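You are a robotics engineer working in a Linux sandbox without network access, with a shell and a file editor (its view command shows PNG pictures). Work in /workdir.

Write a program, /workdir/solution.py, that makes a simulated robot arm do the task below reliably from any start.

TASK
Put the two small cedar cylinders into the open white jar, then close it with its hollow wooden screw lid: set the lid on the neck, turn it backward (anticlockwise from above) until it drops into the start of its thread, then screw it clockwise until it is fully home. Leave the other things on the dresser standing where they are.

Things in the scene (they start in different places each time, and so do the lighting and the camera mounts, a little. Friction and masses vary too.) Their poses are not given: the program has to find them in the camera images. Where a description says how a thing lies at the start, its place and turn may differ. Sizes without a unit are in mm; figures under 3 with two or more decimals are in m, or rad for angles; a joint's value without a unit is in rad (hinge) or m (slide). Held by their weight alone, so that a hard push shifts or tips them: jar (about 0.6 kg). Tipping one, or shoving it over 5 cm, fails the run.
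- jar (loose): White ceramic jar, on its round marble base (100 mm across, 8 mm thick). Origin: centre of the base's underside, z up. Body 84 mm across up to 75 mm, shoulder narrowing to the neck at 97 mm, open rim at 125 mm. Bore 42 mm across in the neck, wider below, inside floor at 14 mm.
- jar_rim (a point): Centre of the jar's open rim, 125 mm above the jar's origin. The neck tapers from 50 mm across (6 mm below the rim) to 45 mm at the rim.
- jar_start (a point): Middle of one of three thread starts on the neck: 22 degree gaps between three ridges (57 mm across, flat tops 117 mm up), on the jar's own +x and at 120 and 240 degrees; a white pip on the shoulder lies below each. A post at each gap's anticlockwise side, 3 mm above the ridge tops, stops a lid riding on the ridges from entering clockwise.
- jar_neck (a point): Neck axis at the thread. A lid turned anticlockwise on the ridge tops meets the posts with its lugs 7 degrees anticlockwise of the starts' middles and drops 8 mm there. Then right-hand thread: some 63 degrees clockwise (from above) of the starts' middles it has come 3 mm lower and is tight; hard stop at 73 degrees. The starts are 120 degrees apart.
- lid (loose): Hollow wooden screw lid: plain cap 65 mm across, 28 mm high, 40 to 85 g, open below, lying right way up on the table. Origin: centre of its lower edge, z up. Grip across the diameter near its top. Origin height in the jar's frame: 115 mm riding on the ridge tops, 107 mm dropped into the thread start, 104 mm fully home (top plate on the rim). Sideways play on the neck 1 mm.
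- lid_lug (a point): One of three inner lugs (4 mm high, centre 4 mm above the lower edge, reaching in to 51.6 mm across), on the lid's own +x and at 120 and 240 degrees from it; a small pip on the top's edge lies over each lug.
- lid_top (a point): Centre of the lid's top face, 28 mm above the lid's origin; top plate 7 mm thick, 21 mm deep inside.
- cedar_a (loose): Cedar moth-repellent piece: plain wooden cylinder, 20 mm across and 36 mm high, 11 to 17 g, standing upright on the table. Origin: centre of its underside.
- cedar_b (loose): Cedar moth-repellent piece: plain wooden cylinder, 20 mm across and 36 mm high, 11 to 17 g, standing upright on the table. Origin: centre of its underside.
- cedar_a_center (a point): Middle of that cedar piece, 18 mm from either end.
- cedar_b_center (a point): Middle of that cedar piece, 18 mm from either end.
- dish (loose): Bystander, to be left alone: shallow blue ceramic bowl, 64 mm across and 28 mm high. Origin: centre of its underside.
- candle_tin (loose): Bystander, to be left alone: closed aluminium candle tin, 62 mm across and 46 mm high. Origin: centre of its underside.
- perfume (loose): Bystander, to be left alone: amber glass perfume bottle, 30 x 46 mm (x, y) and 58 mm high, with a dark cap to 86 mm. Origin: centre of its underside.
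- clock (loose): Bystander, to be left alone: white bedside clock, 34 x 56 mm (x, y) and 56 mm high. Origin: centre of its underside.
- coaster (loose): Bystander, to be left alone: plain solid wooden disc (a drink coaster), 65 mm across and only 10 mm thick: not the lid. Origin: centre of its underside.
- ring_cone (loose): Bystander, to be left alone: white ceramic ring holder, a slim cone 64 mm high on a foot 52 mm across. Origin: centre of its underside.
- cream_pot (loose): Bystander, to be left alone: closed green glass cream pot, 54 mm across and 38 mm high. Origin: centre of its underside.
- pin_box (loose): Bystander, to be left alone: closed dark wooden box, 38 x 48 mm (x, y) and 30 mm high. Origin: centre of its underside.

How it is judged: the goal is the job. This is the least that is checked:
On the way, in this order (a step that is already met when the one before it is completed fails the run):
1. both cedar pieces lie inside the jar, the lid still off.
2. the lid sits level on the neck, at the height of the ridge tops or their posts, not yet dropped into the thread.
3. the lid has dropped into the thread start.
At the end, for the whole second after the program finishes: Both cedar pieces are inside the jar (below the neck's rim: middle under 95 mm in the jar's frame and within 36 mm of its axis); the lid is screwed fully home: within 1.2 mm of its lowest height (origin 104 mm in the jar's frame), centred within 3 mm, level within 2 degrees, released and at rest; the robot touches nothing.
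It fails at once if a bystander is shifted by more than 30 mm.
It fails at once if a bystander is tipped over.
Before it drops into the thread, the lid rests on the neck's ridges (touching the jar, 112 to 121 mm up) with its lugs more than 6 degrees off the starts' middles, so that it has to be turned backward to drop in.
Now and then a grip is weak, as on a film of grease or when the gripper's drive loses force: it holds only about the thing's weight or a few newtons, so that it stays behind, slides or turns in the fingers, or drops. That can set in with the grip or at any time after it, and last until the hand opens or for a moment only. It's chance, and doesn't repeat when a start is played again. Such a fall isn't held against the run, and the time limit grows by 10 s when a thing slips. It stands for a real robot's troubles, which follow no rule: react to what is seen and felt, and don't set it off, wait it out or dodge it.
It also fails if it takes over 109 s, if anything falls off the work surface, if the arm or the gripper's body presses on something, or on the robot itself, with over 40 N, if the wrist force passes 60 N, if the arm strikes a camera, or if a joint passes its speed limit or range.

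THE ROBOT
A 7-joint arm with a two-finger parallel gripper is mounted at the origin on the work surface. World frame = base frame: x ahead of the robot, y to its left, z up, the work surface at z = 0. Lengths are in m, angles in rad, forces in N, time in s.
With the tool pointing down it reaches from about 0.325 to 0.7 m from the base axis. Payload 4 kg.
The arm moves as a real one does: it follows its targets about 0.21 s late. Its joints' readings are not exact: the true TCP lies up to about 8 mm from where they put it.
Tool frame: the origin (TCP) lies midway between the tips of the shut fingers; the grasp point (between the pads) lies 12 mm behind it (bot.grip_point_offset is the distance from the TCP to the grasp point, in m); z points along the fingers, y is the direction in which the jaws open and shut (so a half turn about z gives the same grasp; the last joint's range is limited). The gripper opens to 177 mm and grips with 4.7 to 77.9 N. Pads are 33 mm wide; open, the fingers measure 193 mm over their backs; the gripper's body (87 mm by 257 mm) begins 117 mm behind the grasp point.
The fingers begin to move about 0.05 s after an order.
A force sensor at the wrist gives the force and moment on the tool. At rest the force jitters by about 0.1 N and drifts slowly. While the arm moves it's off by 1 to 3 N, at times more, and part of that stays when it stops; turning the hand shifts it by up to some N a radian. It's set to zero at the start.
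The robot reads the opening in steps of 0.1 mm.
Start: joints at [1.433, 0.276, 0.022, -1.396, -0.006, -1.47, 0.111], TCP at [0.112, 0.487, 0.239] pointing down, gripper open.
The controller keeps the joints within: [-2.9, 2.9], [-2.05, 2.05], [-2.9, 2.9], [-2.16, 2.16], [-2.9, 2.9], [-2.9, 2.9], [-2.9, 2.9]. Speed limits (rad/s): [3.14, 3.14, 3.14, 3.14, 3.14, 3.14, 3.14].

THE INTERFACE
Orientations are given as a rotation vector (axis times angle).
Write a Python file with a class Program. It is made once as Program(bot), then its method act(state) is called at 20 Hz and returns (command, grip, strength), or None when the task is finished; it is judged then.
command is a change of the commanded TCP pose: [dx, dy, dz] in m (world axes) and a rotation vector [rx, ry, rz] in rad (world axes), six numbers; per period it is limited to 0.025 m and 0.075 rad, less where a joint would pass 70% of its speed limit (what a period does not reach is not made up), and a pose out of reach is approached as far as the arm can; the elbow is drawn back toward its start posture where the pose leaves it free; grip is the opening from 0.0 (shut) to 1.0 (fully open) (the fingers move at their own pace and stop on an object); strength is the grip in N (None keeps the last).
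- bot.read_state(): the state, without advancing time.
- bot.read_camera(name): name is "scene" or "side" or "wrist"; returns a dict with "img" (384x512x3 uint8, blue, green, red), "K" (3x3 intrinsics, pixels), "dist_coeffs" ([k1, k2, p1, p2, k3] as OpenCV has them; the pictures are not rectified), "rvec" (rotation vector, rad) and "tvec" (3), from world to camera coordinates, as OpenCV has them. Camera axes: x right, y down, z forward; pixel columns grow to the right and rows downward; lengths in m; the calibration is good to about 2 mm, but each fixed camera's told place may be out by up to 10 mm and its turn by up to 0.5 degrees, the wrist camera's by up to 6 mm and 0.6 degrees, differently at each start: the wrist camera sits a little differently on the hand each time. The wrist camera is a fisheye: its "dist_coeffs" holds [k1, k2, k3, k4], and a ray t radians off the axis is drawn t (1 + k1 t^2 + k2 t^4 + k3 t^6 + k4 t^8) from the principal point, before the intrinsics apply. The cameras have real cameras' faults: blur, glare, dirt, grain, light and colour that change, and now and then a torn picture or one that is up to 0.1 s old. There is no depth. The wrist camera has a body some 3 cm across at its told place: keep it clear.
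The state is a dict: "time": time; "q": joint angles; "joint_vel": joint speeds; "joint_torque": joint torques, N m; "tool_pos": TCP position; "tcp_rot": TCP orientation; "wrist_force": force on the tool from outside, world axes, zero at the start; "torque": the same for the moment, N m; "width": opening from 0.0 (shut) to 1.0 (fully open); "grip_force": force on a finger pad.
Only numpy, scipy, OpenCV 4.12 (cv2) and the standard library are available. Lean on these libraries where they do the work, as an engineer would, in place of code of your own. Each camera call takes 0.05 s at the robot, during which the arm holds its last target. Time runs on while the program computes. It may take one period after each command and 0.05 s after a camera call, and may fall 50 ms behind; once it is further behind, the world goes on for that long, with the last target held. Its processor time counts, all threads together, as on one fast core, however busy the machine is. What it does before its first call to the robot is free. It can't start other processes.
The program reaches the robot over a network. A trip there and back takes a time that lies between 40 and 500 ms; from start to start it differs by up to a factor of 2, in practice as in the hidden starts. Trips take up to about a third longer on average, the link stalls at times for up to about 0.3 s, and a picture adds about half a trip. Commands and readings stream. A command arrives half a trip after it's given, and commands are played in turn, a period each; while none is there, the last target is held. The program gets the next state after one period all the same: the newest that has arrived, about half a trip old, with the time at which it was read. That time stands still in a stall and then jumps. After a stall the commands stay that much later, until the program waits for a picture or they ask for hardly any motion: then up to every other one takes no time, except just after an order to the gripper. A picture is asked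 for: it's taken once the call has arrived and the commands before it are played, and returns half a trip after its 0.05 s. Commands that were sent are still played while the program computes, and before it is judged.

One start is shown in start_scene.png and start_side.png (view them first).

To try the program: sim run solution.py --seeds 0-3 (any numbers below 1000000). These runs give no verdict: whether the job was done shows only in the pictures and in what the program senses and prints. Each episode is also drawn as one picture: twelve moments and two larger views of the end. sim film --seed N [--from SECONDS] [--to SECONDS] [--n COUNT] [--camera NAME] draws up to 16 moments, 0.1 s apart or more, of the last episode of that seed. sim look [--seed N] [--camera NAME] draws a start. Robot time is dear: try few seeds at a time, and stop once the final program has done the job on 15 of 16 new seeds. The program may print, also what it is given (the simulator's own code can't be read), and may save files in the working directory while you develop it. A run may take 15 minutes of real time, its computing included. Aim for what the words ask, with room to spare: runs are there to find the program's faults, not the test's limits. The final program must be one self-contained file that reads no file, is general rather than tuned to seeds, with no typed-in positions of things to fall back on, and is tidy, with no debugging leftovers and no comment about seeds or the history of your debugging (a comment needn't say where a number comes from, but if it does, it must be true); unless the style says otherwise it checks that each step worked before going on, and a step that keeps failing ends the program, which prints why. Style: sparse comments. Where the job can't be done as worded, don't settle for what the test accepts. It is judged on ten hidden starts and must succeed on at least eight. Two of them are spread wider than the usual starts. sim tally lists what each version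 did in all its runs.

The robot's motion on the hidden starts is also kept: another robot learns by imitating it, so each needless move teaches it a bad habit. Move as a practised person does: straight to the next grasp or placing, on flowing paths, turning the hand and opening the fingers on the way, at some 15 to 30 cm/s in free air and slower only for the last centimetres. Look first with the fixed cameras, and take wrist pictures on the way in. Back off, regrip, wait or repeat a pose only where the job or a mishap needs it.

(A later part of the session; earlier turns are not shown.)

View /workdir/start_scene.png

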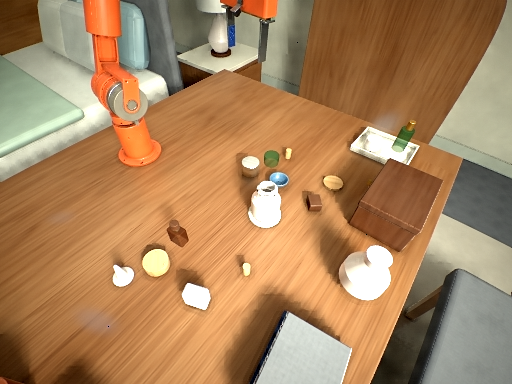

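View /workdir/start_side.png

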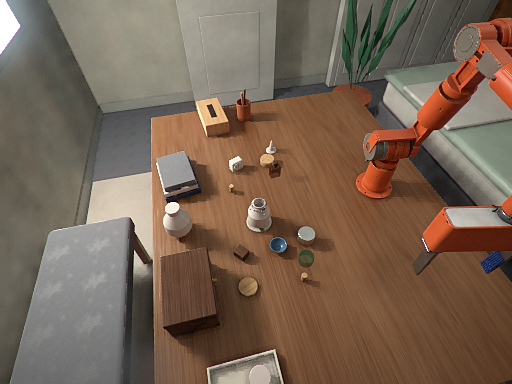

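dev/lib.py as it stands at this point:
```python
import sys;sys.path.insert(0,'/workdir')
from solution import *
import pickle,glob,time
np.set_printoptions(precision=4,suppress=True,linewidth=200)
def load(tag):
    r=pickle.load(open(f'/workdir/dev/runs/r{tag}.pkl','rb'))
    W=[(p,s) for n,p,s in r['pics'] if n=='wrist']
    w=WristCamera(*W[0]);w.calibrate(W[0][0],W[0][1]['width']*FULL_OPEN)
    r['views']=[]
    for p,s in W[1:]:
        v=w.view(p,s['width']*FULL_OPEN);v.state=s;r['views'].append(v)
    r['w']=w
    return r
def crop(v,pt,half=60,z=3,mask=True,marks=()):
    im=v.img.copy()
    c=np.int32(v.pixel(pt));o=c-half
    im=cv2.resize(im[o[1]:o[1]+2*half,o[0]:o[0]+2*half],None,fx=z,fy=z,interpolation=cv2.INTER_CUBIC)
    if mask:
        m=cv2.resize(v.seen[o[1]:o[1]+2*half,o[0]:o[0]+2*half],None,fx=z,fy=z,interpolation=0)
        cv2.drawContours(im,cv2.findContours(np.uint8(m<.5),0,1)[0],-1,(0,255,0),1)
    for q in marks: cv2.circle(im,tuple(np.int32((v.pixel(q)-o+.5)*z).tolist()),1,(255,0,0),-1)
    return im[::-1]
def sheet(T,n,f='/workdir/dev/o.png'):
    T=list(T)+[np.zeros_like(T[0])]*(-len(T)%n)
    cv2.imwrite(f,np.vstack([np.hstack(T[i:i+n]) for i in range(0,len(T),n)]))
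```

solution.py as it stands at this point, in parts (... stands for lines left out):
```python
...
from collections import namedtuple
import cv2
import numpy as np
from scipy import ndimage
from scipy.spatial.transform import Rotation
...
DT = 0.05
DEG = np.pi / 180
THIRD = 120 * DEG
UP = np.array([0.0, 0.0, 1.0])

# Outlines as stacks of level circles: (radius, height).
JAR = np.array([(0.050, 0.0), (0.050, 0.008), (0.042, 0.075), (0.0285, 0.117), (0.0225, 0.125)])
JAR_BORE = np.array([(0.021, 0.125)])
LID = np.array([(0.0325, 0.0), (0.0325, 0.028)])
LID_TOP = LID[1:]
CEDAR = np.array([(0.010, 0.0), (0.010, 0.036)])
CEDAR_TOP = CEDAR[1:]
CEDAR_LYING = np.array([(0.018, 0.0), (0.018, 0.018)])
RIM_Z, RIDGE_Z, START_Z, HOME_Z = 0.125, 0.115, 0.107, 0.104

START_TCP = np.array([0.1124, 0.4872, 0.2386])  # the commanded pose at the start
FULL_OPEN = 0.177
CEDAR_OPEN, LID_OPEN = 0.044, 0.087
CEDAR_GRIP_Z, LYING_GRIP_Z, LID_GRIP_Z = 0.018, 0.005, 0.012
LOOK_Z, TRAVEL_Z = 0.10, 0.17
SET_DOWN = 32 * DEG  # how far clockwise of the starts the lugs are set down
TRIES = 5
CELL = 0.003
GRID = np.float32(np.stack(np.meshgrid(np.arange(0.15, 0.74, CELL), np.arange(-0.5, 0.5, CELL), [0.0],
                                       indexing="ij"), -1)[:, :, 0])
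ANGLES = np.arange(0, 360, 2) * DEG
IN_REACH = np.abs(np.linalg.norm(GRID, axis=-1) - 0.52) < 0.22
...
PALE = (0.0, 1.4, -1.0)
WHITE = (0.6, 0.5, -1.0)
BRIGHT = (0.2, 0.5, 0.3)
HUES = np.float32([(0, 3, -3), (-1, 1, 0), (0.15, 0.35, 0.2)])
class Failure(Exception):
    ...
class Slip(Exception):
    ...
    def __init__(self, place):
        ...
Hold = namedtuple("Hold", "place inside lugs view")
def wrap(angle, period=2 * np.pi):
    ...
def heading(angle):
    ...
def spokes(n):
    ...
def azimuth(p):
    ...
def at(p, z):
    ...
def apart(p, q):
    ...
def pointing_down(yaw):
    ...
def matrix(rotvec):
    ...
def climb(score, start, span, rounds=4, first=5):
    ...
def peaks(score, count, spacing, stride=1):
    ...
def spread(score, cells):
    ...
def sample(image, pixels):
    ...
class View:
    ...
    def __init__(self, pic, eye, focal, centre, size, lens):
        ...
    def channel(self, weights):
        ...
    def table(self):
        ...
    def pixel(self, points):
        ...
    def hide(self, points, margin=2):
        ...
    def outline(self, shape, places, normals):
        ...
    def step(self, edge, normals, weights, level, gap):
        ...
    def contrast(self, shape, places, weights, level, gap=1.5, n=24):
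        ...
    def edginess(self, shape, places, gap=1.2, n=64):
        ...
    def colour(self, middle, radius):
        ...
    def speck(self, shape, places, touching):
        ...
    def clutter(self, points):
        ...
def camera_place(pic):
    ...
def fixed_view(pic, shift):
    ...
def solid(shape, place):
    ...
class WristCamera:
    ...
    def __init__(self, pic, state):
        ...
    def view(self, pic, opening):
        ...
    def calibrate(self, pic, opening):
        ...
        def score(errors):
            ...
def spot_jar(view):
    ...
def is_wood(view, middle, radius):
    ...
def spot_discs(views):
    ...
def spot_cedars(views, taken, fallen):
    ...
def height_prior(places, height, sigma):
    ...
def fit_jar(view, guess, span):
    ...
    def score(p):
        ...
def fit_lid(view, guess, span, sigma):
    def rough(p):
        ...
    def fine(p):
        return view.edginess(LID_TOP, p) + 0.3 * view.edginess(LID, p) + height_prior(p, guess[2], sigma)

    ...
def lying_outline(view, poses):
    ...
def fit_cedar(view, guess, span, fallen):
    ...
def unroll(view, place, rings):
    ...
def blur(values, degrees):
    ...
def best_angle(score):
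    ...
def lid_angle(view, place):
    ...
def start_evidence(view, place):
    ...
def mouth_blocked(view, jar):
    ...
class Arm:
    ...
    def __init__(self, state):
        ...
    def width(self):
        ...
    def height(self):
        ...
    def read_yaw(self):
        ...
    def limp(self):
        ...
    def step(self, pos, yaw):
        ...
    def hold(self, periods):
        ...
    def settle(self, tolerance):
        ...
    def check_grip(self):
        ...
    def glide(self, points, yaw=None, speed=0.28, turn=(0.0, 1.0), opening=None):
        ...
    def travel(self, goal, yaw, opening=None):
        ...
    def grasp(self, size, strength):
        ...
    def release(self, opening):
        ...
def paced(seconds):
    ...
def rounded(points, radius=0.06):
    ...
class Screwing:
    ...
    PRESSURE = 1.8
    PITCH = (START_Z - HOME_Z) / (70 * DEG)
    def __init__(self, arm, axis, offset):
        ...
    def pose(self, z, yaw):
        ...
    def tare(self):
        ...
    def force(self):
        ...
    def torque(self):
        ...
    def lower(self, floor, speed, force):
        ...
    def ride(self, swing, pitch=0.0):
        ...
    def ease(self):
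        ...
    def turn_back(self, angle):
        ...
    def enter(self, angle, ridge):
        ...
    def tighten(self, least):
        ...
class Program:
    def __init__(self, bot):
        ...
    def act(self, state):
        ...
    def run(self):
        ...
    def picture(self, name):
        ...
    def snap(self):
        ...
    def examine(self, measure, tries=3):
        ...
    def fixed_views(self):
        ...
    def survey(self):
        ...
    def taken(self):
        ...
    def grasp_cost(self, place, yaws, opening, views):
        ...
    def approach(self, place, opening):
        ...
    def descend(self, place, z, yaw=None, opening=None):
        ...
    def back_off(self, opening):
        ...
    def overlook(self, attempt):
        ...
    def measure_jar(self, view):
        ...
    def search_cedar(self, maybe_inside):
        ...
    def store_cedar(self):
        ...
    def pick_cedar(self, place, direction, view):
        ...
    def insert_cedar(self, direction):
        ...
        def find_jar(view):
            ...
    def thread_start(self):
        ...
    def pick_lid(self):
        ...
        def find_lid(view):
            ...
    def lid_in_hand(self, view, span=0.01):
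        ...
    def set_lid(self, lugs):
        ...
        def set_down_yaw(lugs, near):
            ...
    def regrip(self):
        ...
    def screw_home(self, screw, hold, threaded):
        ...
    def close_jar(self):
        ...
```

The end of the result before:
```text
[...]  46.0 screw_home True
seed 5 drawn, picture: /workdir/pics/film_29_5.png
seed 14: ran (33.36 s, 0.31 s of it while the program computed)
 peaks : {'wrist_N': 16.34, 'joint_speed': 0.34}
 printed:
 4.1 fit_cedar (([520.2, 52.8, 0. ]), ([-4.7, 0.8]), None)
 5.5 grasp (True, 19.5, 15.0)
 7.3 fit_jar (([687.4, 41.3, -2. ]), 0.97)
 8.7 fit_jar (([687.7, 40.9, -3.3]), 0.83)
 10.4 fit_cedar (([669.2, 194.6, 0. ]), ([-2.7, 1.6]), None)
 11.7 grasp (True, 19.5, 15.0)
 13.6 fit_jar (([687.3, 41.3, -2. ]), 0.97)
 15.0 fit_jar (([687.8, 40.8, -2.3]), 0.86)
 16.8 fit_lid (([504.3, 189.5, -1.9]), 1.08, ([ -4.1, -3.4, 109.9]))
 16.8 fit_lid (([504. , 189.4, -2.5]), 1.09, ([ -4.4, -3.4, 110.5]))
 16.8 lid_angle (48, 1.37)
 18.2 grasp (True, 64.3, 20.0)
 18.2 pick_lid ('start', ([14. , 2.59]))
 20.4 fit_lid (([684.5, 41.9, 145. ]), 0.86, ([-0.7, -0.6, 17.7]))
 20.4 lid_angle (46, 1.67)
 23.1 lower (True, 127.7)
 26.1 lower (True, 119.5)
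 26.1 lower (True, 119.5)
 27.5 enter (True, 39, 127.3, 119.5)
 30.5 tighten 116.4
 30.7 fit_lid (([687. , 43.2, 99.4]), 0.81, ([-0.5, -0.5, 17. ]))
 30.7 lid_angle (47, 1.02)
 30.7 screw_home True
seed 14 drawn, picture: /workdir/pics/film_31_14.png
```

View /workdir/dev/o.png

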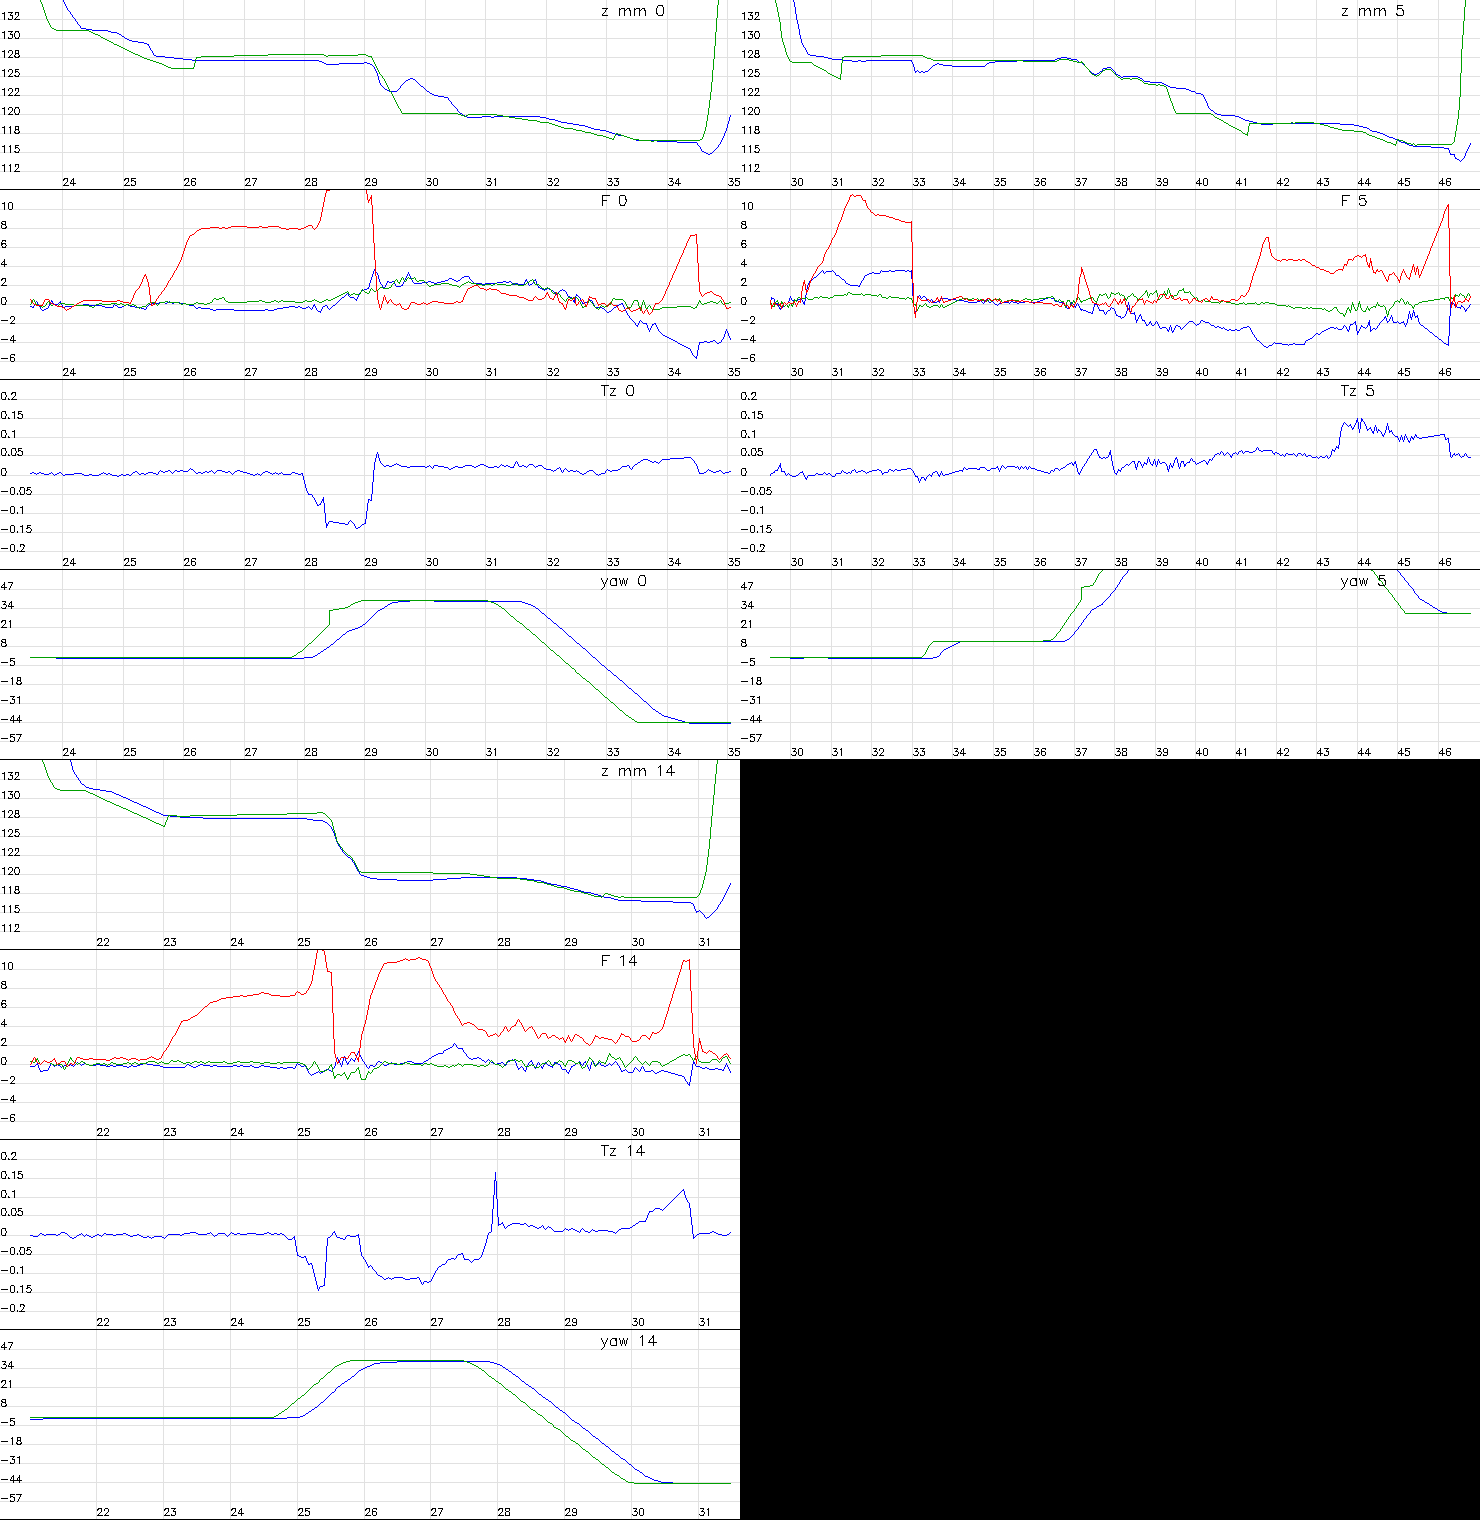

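```bash
cd /workdir; python3 - <<'E'
import pickle,numpy as np
np.set_printoptions(precision=2,suppress=True,linewidth=200)
S=pickle.load(open('dev/runs/r14.pkl','rb'))['st']
S=[s for s in S if 21.5<s['time']<31.3]
q0=S[0]['q'];t0=S[0]['joint_torque']
for s in S[::2]: print('%.2f'%s['time'],'%.2f %.2f'%(s['cmd'][2]*1e3,s['tool_pos'][2]*1e3),((s['tool_pos']-s['cmd'])*1e3)[:2],((s['q']-q0)*1e3)[[1,3,5]],(s['joint_torque']-t0)[[1,3,5]],'%.1f'%s['wrist_force'][2], '%.2f'%s['yaw'])
print(q0)
E
```

```text
21.52 131.00 137.42 [ 0.05 -0.6 ] [0. 0. 0.] [0. 0. 0.] -1.0 0.98
21.60 131.00 134.87 [ 0.03 -0.34] [ 0.93 -5.19  6.19] [-0.08  0.02 -0.04] -1.2 0.98
21.71 131.00 132.65 [ 0.02 -0.14] [ 1.79 -9.65 11.67] [-0.1   0.05 -0.02] -0.6 0.98
21.82 131.00 131.61 [ 0.05 -0.04] [  2.24 -11.65  14.4 ] [-0.03 -0.03 -0.03] -0.7 0.98
21.92 130.60 131.23 [0.08 0.  ] [  2.47 -12.27  15.47] [ 0.07 -0.06 -0.01] -0.7 0.98
22.01 130.20 131.09 [0.08 0.01] [  2.62 -12.4   15.87] [ 0.11 -0.09  0.01] -0.8 0.98
22.11 129.80 130.98 [0.07 0.02] [  2.8  -12.4   16.12] [ 0.11 -0.1  -0.05] -0.8 0.98
22.22 129.40 130.83 [0.16 0.01] [  3.01 -12.44  16.68] [ 0.2  -0.24 -0.04] -0.8 0.98
22.32 129.00 130.40 [0.04 0.  ] [  3.28 -13.11  17.39] [ 0.03 -0.08  0.  ] -0.7 0.98
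22.42 128.60 130.02 [0.03 0.  ] [  3.54 -13.7   18.29] [ 0.1  -0.11 -0.06] -0.6 0.98
22.52 128.20 129.64 [ 0.04 -0.  ] [  3.79 -14.29  19.23] [ 0.12 -0.13 -0.02] -0.7 0.98
22.62 127.80 129.26 [ 0.05 -0.  ] [  4.02 -14.9   20.17] [ 0.07 -0.13 -0.01] -0.8 0.98
22.71 127.40 128.90 [0.05 0.  ] [  4.24 -15.49  21.06] [ 0.11 -0.08  0.  ] -0.7 0.98
22.82 127.00 128.45 [ 0.05 -0.01] [  4.52 -16.21  22.12] [ 0.1  -0.13 -0.  ] -0.5 0.98
22.91 126.60 128.09 [ 0.05 -0.01] [  4.73 -16.81  22.99] [ 0.1  -0.1  -0.02] -0.8 0.98
23.02 126.20 127.73 [ 0.06 -0.03] [  4.93 -17.45  23.95] [ 0.35 -0.27  0.01] 0.0 0.98
23.12 127.64 127.62 [ 0.05 -0.03] [  4.9  -17.82  24.49] [ 1.1  -0.63  0.02] 1.3 0.98
23.22 127.62 127.52 [ 0.05 -0.03] [  4.86 -18.2   25.05] [ 1.92 -1.05  0.05] 2.5 0.98
23.32 127.62 127.45 [0.05 0.  ] [  4.89 -18.4   25.38] [ 2.31 -0.83 -0.03] 3.3 0.98
23.42 127.64 127.44 [ 0.04 -0.01] [  4.93 -18.37  25.44] [ 2.54  0.17 -0.32] 3.6 0.98
23.52 127.64 127.40 [ 0.04 -0.01] [  5.01 -18.32  25.51] [ 2.85  1.   -0.59] 4.1 0.98
23.62 127.65 127.35 [ 0.03 -0.  ] [  5.1  -18.29  25.59] [ 3.22  1.79 -0.83] 4.7 0.98
23.71 127.69 127.34 [ 0.04 -0.01] [  5.15 -18.24  25.66] [ 3.52  2.58 -1.06] 5.2 0.98
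23.82 127.70 127.31 [ 0.04 -0.  ] [  5.22 -18.21  25.77] [ 3.72  2.94 -1.19] 5.4 0.98
23.91 127.72 127.30 [ 0.04 -0.  ] [  5.25 -18.2   25.84] [ 3.77  3.14 -1.19] 5.6 0.98
24.01 127.74 127.29 [ 0.04 -0.  ] [  5.28 -18.19  25.93] [ 3.84  3.32 -1.24] 5.8 0.98
24.12 127.76 127.29 [ 0.04 -0.  ] [  5.29 -18.18  26.02] [ 3.93  3.46 -1.24] 5.9 0.98
24.21 127.77 127.28 [0.03 0.  ] [  5.32 -18.18  26.09] [ 3.92  3.62 -1.27] 5.8 0.98
24.31 127.79 127.27 [0.03 0.01] [  5.34 -18.17  26.17] [ 4.05  3.81 -1.26] 6.0 0.98
24.41 127.82 127.27 [0.04 0.01] [  5.36 -18.16  26.25] [ 4.08  3.93 -1.31] 6.1 0.98
24.52 127.82 127.25 [ 0.03 -0.  ] [  5.39 -18.17  26.33] [ 4.1   4.06 -1.28] 6.1 0.98
24.61 127.85 127.27 [0.05 0.  ] [  5.47 -17.98  26.26] [ 3.96  3.86 -1.35] 6.0 0.98
24.72 127.87 127.27 [ 0.07 -0.  ] [  5.55 -17.84  26.21] [ 3.92  3.88 -1.35] 5.9 1.01
24.81 127.89 127.28 [ 0.1  -0.02] [  5.59 -17.75  26.18] [ 3.93  3.93 -1.41] 5.9 1.06
24.91 127.91 127.28 [ 0.14 -0.04] [  5.59 -17.75  26.17] [ 3.36  3.61 -1.41] 5.9 1.13
25.00 127.95 127.26 [ 0.18 -0.06] [  5.6  -17.76  26.13] [ 1.65  2.52 -1.37] 6.3 1.20
25.12 127.94 127.25 [ 0.19 -0.06] [  5.55 -17.7   24.74] [-2.1  -0.17 -1.36] 6.1 1.26
25.22 127.99 127.20 [0.72 0.13] [  5.47 -17.72  24.03] [-6.1  -2.75 -1.24] 7.2 1.33
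25.32 128.09 126.99 [1.23 0.08] [  5.03 -18.88  23.97] [-8.1  -3.79 -1.21] 11.5 1.40
25.41 128.01 126.94 [1.39 0.08] [  3.84 -21.05  24.01] [-7.87 -3.89 -1.19] 10.6 1.47
25.52 127.01 126.10 [0.94 0.66] [  2.87 -24.86  24.01] [-10.55  -2.98  -1.15] 8.4 1.54
25.61 124.19 123.96 [1.37 0.54] [  3.28 -29.83  28.28] [-14.76  -0.08  -1.2 ] -1.2 1.60
25.71 122.98 122.71 [0.92 0.31] [  3.24 -33.3   28.36] [-18.02  -0.32  -1.07] -0.6 1.64
25.81 122.17 121.87 [0.39 0.14] [  2.55 -36.95  28.4 ] [-16.86  -0.77  -0.33] -0.0 1.65
25.92 120.50 120.27 [0.08 0.36] [  1.85 -42.67  31.55] [-17.07  -0.68  -0.35] -1.0 1.66
26.02 120.17 119.64 [ 0.32 -0.35] [  0.77 -46.59  34.73] [-13.91  -1.69  -0.13] 3.1 1.66
26.10 120.20 119.47 [ 0.43 -0.21] [ -0.06 -48.64  36.64] [-12.41  -2.36   0.  ] 5.9 1.66
26.22 120.22 119.34 [ 0.51 -0.04] [ -1.02 -50.8   38.87] [-10.14  -3.15   0.01] 8.0 1.66
26.31 120.24 119.26 [ 0.54 -0.05] [ -1.2  -51.36  39.6 ] [-8.98 -3.53  0.  ] 9.3 1.66
26.42 120.21 119.22 [ 0.55 -0.12] [ -1.2  -51.41  40.5 ] [-7.58 -3.1   0.  ] 9.5 1.66
26.51 120.20 119.21 [ 0.56 -0.12] [ -1.19 -51.38  41.33] [-6.52 -2.27 -0.05] 9.5 1.66
26.62 120.22 119.21 [ 0.55 -0.12] [ -1.21 -51.36  42.32] [-5.28 -1.19 -0.06] 9.8 1.66
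26.71 120.20 119.20 [ 0.54 -0.13] [ -1.22 -51.37  43.14] [-4.2  -0.25 -0.03] 9.7 1.66
26.82 120.20 119.18 [ 0.54 -0.11] [ -1.2  -51.36  44.07] [-3.05  0.84 -0.06] 9.9 1.66
26.91 120.19 119.18 [ 0.53 -0.1 ] [ -1.21 -51.35  44.8 ] [-2.14  1.73 -0.18] 9.8 1.66
27.01 120.14 119.21 [ 0.51 -0.1 ] [ -1.15 -51.15  45.34] [-1.13  2.15 -0.31] 8.7 1.66
27.12 120.09 119.27 [ 0.47 -0.07] [ -1.06 -50.79  45.7 ] [-0.1   2.6  -0.44] 7.1 1.66
27.21 120.07 119.33 [ 0.44 -0.07] [ -0.99 -50.5   46.  ] [ 0.88  2.92 -0.5 ] 6.0 1.66
27.32 120.05 119.39 [ 0.39 -0.04] [ -0.92 -50.18  46.29] [ 1.79  3.35 -0.55] 4.8 1.66
27.42 120.02 119.45 [ 0.28 -0.01] [ -0.82 -49.81  46.35] [ 2.84  3.97 -0.87] 3.5 1.66
27.51 120.04 119.50 [ 0.24 -0.  ] [ -0.56 -49.15  46.28] [ 2.51  4.45 -1.24] 3.1 1.65
27.61 119.98 119.50 [ 0.26 -0.01] [ -0.06 -48.19  46.12] [ 2.47  4.82 -1.62] 3.0 1.62
27.71 119.84 119.53 [ 0.22 -0.  ] [  0.5  -47.11  45.67] [ 2.13  4.88 -1.72] 2.4 1.58
27.82 119.72 119.57 [0.16 0.02] [  1.14 -45.84  45.21] [ 1.91  4.97 -1.8 ] 2.1 1.52
27.91 119.59 119.59 [-0.06  0.06] [  1.86 -44.49  44.57] [ 1.91  5.12 -1.7 ] 1.7 1.45
28.01 119.44 119.54 [-0.34  0.17] [  3.03 -42.51  44.  ] [ 1.9   5.26 -1.56] 1.6 1.39
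28.12 119.46 119.52 [-0.43  0.46] [  4.72 -39.63  43.86] [ 2.09  5.15 -1.44] 2.7 1.33
28.22 119.40 119.48 [-0.39  0.8 ] [  6.62 -36.56  43.94] [ 2.06  4.96 -1.46] 2.7 1.27
28.32 119.42 119.46 [-0.38  0.96] [  8.56 -33.42  43.92] [ 2.25  4.98 -1.41] 3.4 1.20
28.42 119.25 119.38 [-0.37  1.2 ] [ 10.59 -30.35  43.91] [ 2.09  4.99 -1.43] 2.1 1.14
28.51 119.16 119.27 [-0.36  1.21] [ 12.46 -27.7   43.95] [ 2.    5.   -1.46] 2.7 1.08
28.62 118.91 119.10 [-0.36  1.24] [ 14.69 -24.68  43.93] [ 1.65  5.28 -1.58] 1.5 1.02
28.72 118.76 118.91 [-0.38  1.33] [ 16.7  -22.08  43.94] [ 1.48  5.34 -1.57] 1.9 0.95
28.82 118.50 118.66 [-0.46  1.44] [ 18.72 -19.68  43.9 ] [ 1.23  5.61 -1.63] 1.8 0.89
28.92 118.29 118.48 [-0.47  1.49] [ 20.62 -17.36  43.91] [ 1.24  5.56 -1.63] 1.3 0.83
29.01 118.07 118.29 [-0.52  1.54] [ 22.33 -15.38  43.92] [ 1.18  5.56 -1.56] 1.1 0.77
29.11 117.84 118.06 [-0.58  1.61] [ 24.17 -13.34  43.92] [ 1.19  5.58 -1.52] 1.1 0.70
29.22 117.66 117.83 [-0.64  1.76] [ 26.08 -11.26  43.92] [ 1.15  5.52 -1.45] 1.6 0.64
29.32 117.40 117.61 [-0.7   1.85] [27.82 -9.46 43.92] [ 1.05  5.61 -1.36] 1.0 0.58
29.42 117.18 117.39 [-0.75  1.9 ] [29.49 -7.73 43.93] [ 1.04  5.6  -1.31] 1.0 0.52
29.52 116.98 117.16 [-0.82  2.  ] [31.12 -6.12 43.94] [ 1.02  5.5  -1.21] 1.4 0.46
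29.61 117.39 116.97 [-0.9   2.14] [32.56 -4.72 43.92] [ 1.    5.57 -1.18] 1.4 0.39
29.71 117.17 116.76 [-0.95  2.25] [34.09 -3.28 43.93] [ 1.    5.54 -1.08] 1.3 0.33
29.82 116.97 116.54 [-1.04  2.28] [35.67 -1.8  43.89] [ 1.07  5.58 -1.02] 1.5 0.27
29.91 116.95 116.51 [-0.96  2.37] [36.91 -0.3  43.85] [ 0.98  5.69 -1.17] 1.6 0.22
30.02 116.88 116.48 [-1.05  2.31] [38.34  1.42 43.27] [ 0.97  5.61 -1.31] 1.1 0.20
30.12 116.87 116.46 [-1.06  2.17] [39.53  2.79 43.03] [ 1.04  5.56 -1.31] 1.3 0.19
30.22 116.87 116.43 [-0.99  2.24] [40.39  3.8  43.04] [ 1.13  5.47 -1.32] 1.7 0.19
30.32 116.90 116.43 [-0.98  1.89] [40.66  4.07 42.99] [ 1.1   5.42 -1.3 ] 2.0 0.19
30.42 116.91 116.44 [-0.97  1.88] [40.66  4.08 43.02] [-1.23  4.62 -0.92] 2.1 0.19
30.77 116.91 116.29 [-0.95  1.91] [40.02  4.59 39.62] [-9.88 -0.66  0.03] 9.7 0.19
30.87 116.91 116.29 [-0.9   1.88] [39.85  4.51 39.5 ] [-10.12  -1.04   0.05] 9.7 0.19
30.98 116.91 114.88 [-0.44  2.13] [40.67  2.6  42.88] [-12.53   0.82  -0.05] -1.2 0.19
31.06 118.39 114.74 [0.13 1.68] [40.39  1.88 44.52] [-17.34  -0.35  -0.07] 0.1 0.19
31.18 123.92 114.47 [-0.01  1.  ] [39.06 -0.73 45.68] [-17.81  -0.29  -0.03] 0.2 0.19
31.27 133.87 115.33 [0.03 0.51] [36.79 -2.15 45.81] [-17.42  -0.25  -0.06] -0.3 0.19
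[ 0.06  0.74  0.18 -0.92 -0.12 -1.49 -0.77]
```

```bash
cd /workdir; cat > dev/j.py <<'E'
from lib import *
T=[]
for t in sys.argv[1:]:
    r=load(t)
    for v in r['views']:
        w=v.state['width']*177
        if abs(w-64.4)<2 or (w>80 and .12<v.tcp[2]<.135):
            p,f=fit_lid(v,v.tcp-.0143*UP,.01,.008)
            prof=[climb(lambda q:v.edginess(LID_TOP,q)+.3*v.edginess(LID,q),at(p,v.tcp[2]-z)+(v.tcp[2]-z-p[2])*np.r_[(v.eye-p)[:2]/.2,0],(.002,.002,0)) for z in np.arange(.006,.0241,.002)]
            print(t,((p-v.tcp)@v.axes*1e3).round(1),np.array([a[1] for a in prof]).round(2))
            T.append(crop(v,v.tcp+.014*UP,52,3,False,solid(LID_TOP,p)))
sheet(T,5)
E
python3 dev/j.py 0 5 14 15
```

View /workdir/dev/o.png

```text
0 [ 0.1 -0.4 17. ] [0.77 0.79 0.8  0.82 0.87 0.89 0.9  0.88 0.83 0.76]
0 [-0.3 -0.3 18. ] [0.8  0.81 0.79 0.79 0.84 0.88 0.89 0.88 0.84 0.78]
5 [2.2 0.5 9.9] [0.92 0.95 0.96 0.95 0.93 0.91 0.88 0.83 0.77 0.71]
5 [-1.   0.8 14.3] [0.79 0.82 0.84 0.85 0.87 0.86 0.82 0.77 0.71 0.65]
5 [2.9 0.7 9.7] [0.88 0.9  0.9  0.89 0.87 0.85 0.82 0.77 0.71 0.65]
5 [ 0.3 -0.2 14.3] [0.92 0.93 0.92 0.96 0.97 0.97 0.94 0.87 0.79 0.72]
14 [-0.8 -0.7 18. ] [0.74 0.76 0.76 0.75 0.81 0.85 0.87 0.86 0.82 0.76]
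14 [-0.5 -0.5 17.3] [0.78 0.79 0.8  0.8  0.8  0.81 0.81 0.8  0.76 0.69]
15 [ 0.1 -0.3 16.5] [0.69 0.71 0.71 0.73 0.78 0.8  0.8  0.77 0.73 0.65]
15 [-0.1 -0.8 16.7] [0.82 0.83 0.82 0.8  0.8  0.81 0.81 0.78 0.74 0.69]
```

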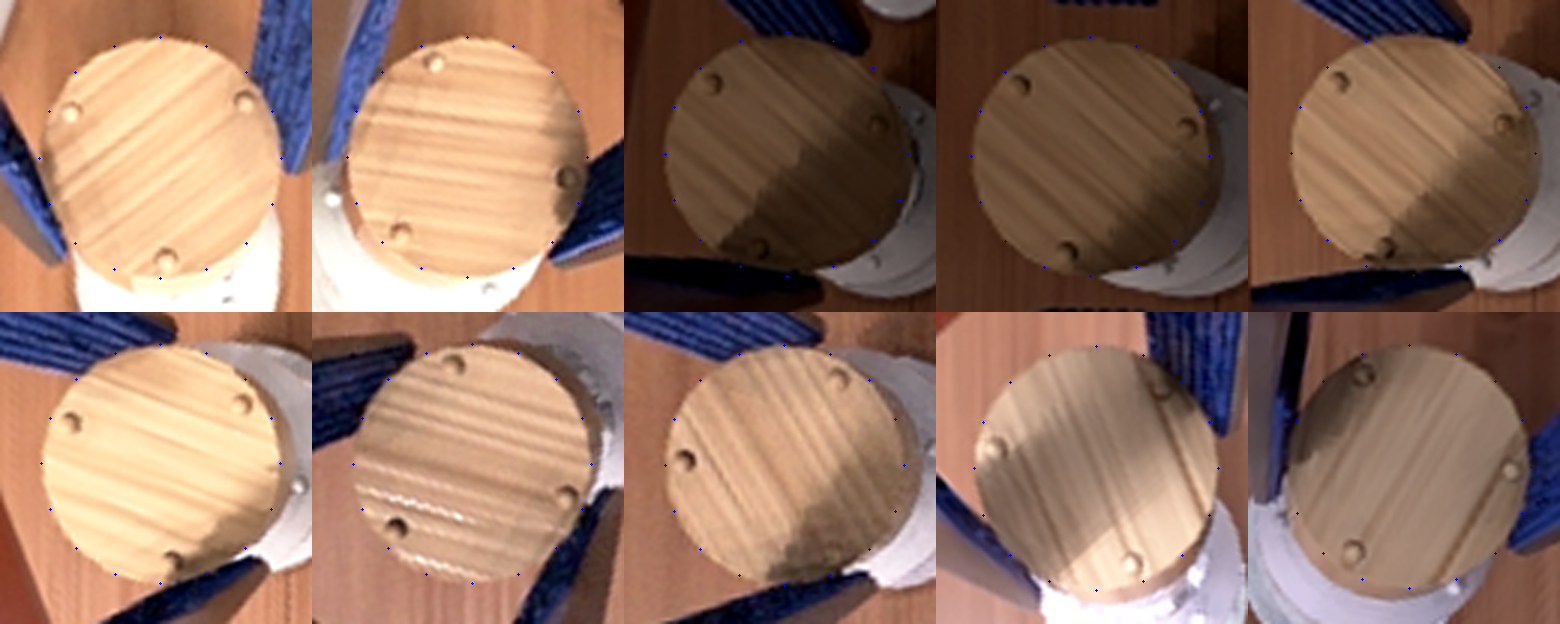

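```bash
cd /workdir; sed -i 's/view.edginess(LID_TOP, p) + 0.3 \* view.edginess(LID, p) + height_prior/0.6 * (view.edginess(LID_TOP, p) + view.edginess(LID, p)) + height_prior/; s/LID = np.array(\[(0.0325, 0.0), (0.0325, 0.028)\])/LID = np.array([(0.0325, 0.0), (0.032, 0.028)])/' solution.py; sed -i 's/v.edginess(LID_TOP,q)+.3\*v.edginess(LID,q)/v.edginess(LID_TOP,q)+v.edginess(LID,q)/' dev/j.py; cat >> dev/j.py <<'E'
for t in sys.argv[1:]:
    r=load(t)
    for v in r['views']:
        if abs(v.state['width']*177-87)<2 and v.tcp[2]<.115:
            p,f=fit_lid(v,at(v.tcp,0),.03,.012);print(t,p*1e3,f,fit_lid(v,at(p,-.002),.004,.003)[0]*1e3)
E
python3 dev/j.py 0 5 14 15
```

```text
0 [ 0.7 -0.3 14.8] [1.16 1.18 1.24 1.29 1.32 1.31 1.27 1.19 1.09 1.01]
0 [ 0.4 -0.2 15.7] [1.15 1.14 1.22 1.27 1.33 1.35 1.31 1.24 1.15 1.04]
5 [-0.1 -0.1 12.9] [1.38 1.41 1.42 1.44 1.44 1.4  1.33 1.25 1.16 1.06]
5 [-0.4  0.9 12.1] [1.21 1.28 1.36 1.38 1.36 1.3  1.21 1.12 1.02 0.94]
5 [ 1.   0.1 11.9] [1.28 1.31 1.35 1.36 1.34 1.29 1.22 1.12 1.02 0.95]
5 [ 1.   0.1 11.9] [1.34 1.41 1.48 1.5  1.48 1.42 1.32 1.2  1.12 1.09]
14 [-0.2 -0.5 16. ] [1.09 1.08 1.13 1.22 1.28 1.3  1.28 1.22 1.12 1.01]
14 [-0.2 -0.3 15.6] [1.14 1.15 1.17 1.22 1.26 1.27 1.24 1.17 1.08 0.98]
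15 [ 0.4 -0.3 14.8] [1.   1.02 1.12 1.19 1.22 1.22 1.18 1.11 1.01 0.91]
15 [ 0.1 -0.7 14.7] [1.18 1.17 1.21 1.26 1.29 1.29 1.26 1.2  1.12 1.04]
0 [ 398.1998 -221.5656    1.125 ] 0.9455407786369324 [ 398.0686 -221.1656   -0.9062]
5 [ 490.473  -350.7185    1.5   ] 0.9793087911605834 [ 489.898  -350.6247   -0.9375]
14 [503.9011 189.5765  -1.125 ] 0.9523577618598938 [503.4886 189.5765  -2.1875]
15 [434.5556 375.9467  -3.25  ] 0.8533410782284206 [434.6618 376.0655  -2.5625]
```

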